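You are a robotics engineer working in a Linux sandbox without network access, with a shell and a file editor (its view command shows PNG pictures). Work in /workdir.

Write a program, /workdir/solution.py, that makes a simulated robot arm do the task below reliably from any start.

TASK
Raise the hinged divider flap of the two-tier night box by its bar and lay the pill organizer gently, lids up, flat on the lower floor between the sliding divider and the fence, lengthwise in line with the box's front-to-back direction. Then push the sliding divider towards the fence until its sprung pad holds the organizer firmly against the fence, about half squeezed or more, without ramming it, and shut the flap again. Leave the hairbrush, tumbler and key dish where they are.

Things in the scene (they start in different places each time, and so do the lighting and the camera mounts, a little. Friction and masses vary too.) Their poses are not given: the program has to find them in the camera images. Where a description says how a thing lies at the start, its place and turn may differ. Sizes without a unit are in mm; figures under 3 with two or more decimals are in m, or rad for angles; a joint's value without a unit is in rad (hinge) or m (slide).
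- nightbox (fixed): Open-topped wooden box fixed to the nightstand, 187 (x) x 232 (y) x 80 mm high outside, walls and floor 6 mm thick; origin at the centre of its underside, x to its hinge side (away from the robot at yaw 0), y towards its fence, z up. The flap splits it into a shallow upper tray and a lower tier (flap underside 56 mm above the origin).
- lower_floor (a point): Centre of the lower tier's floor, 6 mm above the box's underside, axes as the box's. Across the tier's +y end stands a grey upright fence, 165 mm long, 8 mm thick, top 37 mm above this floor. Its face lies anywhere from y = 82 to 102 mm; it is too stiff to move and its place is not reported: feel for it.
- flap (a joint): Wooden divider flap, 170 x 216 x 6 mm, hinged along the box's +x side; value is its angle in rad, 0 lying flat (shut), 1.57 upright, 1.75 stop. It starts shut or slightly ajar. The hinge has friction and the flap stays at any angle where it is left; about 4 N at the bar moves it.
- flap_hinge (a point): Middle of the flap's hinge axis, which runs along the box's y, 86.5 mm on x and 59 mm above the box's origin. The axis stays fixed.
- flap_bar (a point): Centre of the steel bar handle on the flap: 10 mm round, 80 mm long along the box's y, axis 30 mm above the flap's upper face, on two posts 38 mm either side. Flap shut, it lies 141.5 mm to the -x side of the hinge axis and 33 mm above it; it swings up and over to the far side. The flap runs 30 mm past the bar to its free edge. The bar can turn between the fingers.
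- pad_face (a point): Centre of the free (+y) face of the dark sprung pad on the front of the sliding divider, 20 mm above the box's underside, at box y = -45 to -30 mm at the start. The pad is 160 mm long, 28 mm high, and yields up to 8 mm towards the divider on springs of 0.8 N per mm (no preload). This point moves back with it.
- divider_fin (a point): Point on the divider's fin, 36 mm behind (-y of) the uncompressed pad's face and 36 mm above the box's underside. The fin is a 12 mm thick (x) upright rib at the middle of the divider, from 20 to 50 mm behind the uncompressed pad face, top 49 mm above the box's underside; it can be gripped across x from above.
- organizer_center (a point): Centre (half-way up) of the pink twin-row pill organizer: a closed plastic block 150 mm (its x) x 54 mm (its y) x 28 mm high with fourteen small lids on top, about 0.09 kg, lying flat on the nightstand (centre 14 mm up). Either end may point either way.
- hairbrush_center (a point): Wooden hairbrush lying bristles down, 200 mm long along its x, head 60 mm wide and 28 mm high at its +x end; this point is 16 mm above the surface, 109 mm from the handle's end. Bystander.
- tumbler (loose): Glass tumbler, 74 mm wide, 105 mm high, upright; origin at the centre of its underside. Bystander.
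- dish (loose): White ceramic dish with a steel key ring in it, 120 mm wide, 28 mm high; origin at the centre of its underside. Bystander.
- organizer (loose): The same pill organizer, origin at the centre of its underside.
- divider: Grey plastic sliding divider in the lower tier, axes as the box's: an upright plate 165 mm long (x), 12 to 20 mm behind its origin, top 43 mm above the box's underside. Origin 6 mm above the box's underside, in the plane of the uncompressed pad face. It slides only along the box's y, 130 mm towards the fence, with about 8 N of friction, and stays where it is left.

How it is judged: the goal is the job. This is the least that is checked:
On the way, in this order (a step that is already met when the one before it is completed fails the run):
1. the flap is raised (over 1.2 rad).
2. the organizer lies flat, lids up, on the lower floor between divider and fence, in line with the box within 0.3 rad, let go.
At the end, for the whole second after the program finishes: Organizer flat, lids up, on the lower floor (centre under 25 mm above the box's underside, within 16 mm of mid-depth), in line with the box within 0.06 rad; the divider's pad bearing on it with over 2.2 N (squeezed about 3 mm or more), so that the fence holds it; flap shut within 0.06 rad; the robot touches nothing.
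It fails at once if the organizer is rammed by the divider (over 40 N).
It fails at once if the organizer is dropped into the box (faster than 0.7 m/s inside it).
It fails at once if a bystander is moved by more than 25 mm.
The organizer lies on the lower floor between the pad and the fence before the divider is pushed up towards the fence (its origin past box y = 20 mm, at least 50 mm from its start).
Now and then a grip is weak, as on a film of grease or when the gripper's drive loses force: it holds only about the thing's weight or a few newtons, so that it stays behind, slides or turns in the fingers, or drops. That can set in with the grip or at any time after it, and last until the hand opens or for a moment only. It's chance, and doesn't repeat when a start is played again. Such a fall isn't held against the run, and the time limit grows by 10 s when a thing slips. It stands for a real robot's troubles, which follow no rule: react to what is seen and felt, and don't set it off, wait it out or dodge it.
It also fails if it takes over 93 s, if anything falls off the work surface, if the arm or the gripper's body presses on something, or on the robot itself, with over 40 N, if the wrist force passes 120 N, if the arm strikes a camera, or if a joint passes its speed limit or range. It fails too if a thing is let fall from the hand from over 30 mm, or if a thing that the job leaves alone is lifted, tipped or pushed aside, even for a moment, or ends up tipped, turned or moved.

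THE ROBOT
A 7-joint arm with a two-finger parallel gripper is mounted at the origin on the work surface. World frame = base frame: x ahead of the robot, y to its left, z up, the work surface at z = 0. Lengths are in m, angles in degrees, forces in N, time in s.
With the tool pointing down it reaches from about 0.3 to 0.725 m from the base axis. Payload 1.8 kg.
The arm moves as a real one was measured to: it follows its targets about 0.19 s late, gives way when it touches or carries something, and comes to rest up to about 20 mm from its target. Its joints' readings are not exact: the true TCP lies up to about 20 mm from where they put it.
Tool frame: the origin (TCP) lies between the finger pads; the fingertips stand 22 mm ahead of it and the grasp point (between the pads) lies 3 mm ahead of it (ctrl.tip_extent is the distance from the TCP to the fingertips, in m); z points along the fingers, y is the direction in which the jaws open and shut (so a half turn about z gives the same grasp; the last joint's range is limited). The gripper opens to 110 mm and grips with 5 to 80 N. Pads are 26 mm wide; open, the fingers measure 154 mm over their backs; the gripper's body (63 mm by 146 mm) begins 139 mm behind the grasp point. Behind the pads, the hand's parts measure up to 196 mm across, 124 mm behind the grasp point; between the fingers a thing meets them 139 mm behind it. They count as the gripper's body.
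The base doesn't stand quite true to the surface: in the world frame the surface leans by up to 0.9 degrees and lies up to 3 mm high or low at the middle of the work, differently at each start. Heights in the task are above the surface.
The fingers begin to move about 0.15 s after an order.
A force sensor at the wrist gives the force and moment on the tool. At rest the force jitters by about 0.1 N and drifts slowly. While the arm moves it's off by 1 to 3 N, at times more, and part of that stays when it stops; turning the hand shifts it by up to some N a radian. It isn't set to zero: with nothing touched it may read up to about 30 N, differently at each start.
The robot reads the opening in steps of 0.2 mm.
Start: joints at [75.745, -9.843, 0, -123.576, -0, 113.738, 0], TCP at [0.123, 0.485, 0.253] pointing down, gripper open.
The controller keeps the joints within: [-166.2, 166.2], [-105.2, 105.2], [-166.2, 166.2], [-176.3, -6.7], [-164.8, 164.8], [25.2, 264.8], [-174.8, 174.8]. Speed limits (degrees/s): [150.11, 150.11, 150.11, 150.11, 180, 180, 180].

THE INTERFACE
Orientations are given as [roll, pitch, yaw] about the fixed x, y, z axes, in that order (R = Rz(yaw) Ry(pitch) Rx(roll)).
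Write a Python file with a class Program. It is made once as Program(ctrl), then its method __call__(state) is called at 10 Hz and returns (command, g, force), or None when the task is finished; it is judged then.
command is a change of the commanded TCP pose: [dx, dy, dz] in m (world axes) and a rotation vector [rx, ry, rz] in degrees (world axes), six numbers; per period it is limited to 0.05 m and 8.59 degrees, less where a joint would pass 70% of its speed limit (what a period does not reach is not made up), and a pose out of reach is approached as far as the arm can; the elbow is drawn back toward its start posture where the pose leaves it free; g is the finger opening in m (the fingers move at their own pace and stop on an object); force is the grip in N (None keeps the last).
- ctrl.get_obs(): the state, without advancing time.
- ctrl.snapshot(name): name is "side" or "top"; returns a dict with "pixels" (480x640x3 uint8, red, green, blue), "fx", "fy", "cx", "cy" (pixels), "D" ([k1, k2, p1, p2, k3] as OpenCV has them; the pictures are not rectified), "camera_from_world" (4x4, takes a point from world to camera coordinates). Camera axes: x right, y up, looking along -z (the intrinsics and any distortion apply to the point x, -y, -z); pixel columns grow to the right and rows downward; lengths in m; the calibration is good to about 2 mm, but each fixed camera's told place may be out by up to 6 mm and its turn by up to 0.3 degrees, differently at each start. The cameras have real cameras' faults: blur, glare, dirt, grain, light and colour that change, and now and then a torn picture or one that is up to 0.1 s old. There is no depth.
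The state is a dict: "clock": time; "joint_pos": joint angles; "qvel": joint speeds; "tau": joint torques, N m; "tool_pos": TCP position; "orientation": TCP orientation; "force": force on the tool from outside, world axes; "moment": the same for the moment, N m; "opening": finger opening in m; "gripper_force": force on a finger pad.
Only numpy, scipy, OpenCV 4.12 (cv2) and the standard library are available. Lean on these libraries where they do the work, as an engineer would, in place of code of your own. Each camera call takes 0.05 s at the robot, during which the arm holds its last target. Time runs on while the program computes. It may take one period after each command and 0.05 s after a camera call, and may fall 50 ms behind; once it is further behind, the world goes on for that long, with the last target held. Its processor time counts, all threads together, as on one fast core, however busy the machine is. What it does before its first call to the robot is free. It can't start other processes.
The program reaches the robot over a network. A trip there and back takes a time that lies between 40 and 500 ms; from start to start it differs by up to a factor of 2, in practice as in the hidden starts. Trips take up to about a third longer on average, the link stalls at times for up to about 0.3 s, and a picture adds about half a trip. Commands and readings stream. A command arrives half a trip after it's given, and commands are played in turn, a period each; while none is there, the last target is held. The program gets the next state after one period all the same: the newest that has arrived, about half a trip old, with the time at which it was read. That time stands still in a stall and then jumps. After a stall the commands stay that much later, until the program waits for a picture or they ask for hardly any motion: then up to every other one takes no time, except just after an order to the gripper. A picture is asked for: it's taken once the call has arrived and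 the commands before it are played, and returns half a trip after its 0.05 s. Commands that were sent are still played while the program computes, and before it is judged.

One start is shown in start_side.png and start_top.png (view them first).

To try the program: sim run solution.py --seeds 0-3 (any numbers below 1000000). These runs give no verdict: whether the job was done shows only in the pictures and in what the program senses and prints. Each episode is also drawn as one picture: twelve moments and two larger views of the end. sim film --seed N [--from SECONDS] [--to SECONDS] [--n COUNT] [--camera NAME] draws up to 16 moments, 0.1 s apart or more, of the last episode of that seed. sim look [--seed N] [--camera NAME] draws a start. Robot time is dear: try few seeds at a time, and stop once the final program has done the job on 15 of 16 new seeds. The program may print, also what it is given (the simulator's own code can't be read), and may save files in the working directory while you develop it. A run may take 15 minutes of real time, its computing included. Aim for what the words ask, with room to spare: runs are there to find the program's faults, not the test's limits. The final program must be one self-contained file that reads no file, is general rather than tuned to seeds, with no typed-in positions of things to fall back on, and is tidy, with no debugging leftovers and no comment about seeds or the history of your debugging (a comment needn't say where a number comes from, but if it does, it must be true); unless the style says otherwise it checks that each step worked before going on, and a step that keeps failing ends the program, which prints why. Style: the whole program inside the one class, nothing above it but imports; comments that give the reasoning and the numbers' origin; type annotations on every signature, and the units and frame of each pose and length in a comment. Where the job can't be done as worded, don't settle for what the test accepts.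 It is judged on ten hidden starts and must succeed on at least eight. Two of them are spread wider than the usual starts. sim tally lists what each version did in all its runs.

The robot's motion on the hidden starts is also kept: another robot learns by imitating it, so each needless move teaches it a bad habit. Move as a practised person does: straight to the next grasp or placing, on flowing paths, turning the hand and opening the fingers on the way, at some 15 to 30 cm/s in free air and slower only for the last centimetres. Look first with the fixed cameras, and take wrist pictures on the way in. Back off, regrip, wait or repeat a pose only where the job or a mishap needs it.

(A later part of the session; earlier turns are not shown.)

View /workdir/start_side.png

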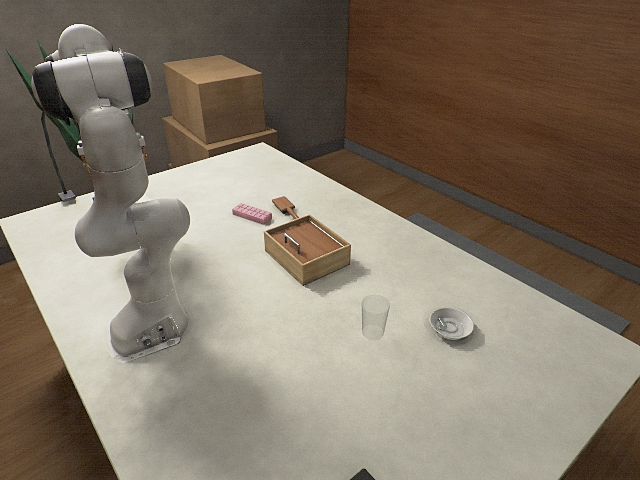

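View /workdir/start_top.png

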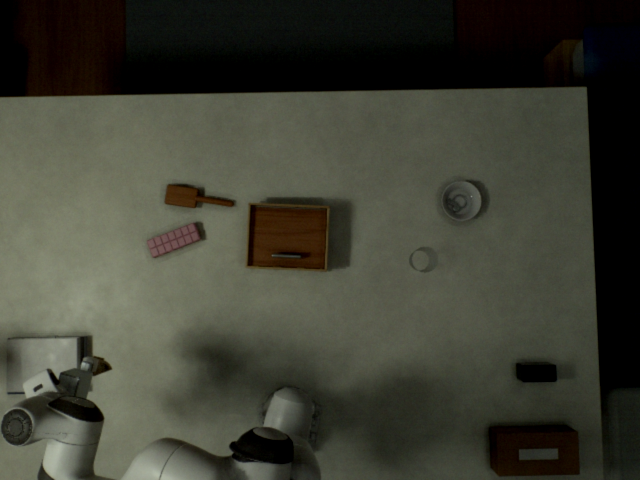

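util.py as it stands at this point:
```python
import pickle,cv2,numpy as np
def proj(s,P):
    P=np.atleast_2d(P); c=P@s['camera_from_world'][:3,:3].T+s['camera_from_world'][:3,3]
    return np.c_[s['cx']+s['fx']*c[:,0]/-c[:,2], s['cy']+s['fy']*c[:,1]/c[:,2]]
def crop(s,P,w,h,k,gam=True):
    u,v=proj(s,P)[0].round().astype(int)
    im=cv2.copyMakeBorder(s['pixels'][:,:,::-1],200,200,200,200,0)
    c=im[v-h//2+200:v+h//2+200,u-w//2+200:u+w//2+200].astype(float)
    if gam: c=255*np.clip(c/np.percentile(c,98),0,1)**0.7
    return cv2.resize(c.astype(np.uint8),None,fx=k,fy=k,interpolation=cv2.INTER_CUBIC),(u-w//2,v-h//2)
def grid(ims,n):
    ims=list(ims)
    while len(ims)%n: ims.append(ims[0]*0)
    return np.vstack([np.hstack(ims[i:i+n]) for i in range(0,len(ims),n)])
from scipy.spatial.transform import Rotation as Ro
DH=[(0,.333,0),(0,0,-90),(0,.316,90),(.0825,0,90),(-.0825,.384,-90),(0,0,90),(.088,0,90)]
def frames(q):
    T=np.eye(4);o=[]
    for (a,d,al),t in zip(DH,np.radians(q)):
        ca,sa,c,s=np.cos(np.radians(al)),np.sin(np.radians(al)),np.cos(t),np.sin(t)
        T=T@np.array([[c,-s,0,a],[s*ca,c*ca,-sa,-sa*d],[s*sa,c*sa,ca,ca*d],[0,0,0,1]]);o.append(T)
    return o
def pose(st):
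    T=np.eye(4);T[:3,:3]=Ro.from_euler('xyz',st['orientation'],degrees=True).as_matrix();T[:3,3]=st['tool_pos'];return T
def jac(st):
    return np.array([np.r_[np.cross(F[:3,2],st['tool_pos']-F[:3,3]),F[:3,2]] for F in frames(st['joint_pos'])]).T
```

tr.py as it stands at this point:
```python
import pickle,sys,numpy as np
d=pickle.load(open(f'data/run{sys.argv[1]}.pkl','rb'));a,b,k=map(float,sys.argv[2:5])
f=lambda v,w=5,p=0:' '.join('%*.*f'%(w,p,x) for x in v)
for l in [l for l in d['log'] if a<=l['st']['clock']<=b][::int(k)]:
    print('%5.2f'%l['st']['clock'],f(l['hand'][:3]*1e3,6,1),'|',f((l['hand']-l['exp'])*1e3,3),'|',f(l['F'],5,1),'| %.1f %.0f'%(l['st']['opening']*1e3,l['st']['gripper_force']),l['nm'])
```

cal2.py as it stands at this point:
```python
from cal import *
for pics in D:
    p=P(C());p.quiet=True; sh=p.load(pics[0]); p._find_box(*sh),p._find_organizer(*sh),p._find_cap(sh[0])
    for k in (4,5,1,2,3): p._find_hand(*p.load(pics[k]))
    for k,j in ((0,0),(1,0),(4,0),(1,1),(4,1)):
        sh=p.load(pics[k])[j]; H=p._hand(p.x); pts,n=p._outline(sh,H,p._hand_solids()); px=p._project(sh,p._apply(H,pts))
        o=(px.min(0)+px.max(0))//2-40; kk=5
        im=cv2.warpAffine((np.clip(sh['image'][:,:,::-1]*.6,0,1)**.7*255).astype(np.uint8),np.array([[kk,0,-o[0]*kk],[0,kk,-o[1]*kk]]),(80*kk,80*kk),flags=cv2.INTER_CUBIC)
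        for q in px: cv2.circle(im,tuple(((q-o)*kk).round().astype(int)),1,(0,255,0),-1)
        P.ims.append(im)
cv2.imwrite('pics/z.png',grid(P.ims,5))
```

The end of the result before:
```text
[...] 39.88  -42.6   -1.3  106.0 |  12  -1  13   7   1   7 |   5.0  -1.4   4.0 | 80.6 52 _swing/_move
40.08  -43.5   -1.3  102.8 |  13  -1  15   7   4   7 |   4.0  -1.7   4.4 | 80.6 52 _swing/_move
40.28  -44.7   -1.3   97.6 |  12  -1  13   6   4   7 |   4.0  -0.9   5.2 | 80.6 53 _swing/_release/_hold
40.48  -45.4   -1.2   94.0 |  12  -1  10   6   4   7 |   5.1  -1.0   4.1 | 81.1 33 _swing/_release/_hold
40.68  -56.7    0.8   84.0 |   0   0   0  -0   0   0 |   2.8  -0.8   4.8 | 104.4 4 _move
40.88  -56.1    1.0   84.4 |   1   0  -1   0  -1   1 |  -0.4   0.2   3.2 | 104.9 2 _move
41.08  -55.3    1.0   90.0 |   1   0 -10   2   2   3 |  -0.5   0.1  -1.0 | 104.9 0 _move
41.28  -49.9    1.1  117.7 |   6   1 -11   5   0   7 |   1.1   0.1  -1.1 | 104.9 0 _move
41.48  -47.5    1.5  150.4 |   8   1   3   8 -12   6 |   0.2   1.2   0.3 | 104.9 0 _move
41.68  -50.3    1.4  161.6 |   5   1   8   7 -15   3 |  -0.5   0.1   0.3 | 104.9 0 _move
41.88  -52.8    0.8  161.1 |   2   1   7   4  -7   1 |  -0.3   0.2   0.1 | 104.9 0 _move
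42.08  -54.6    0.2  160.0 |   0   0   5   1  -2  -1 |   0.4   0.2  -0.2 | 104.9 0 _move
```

View /workdir/pics/film_16_0.png

```bash
cd /workdir; cat > vp.py <<'E'
from util import *
import sys
d=pickle.load(open(f'data/run{sys.argv[1]}.pkl','rb'));ims=[]
for i,(n,s,st) in enumerate(d['pics']):
    c,o=crop(s,[d['x'][10],d['x'][11]+.05,.1],160,140,3)
    for k,nm,px,ok in d['notes']:
        if nm==n and k in(i+1,i+2):
            for p,g in zip(px,ok): cv2.circle(c,tuple(((p-o+.5)*3).astype(int)),1,(0,255,0) if g else (0,0,255),-1)
    cv2.putText(c,'%.1f'%st['clock'],(5,20),0,.6,(255,0,0),2); ims.append(c)
cv2.imwrite('pics/z.png',grid(ims,4))
E
python3 vp.py 0
```

View /workdir/pics/z.png

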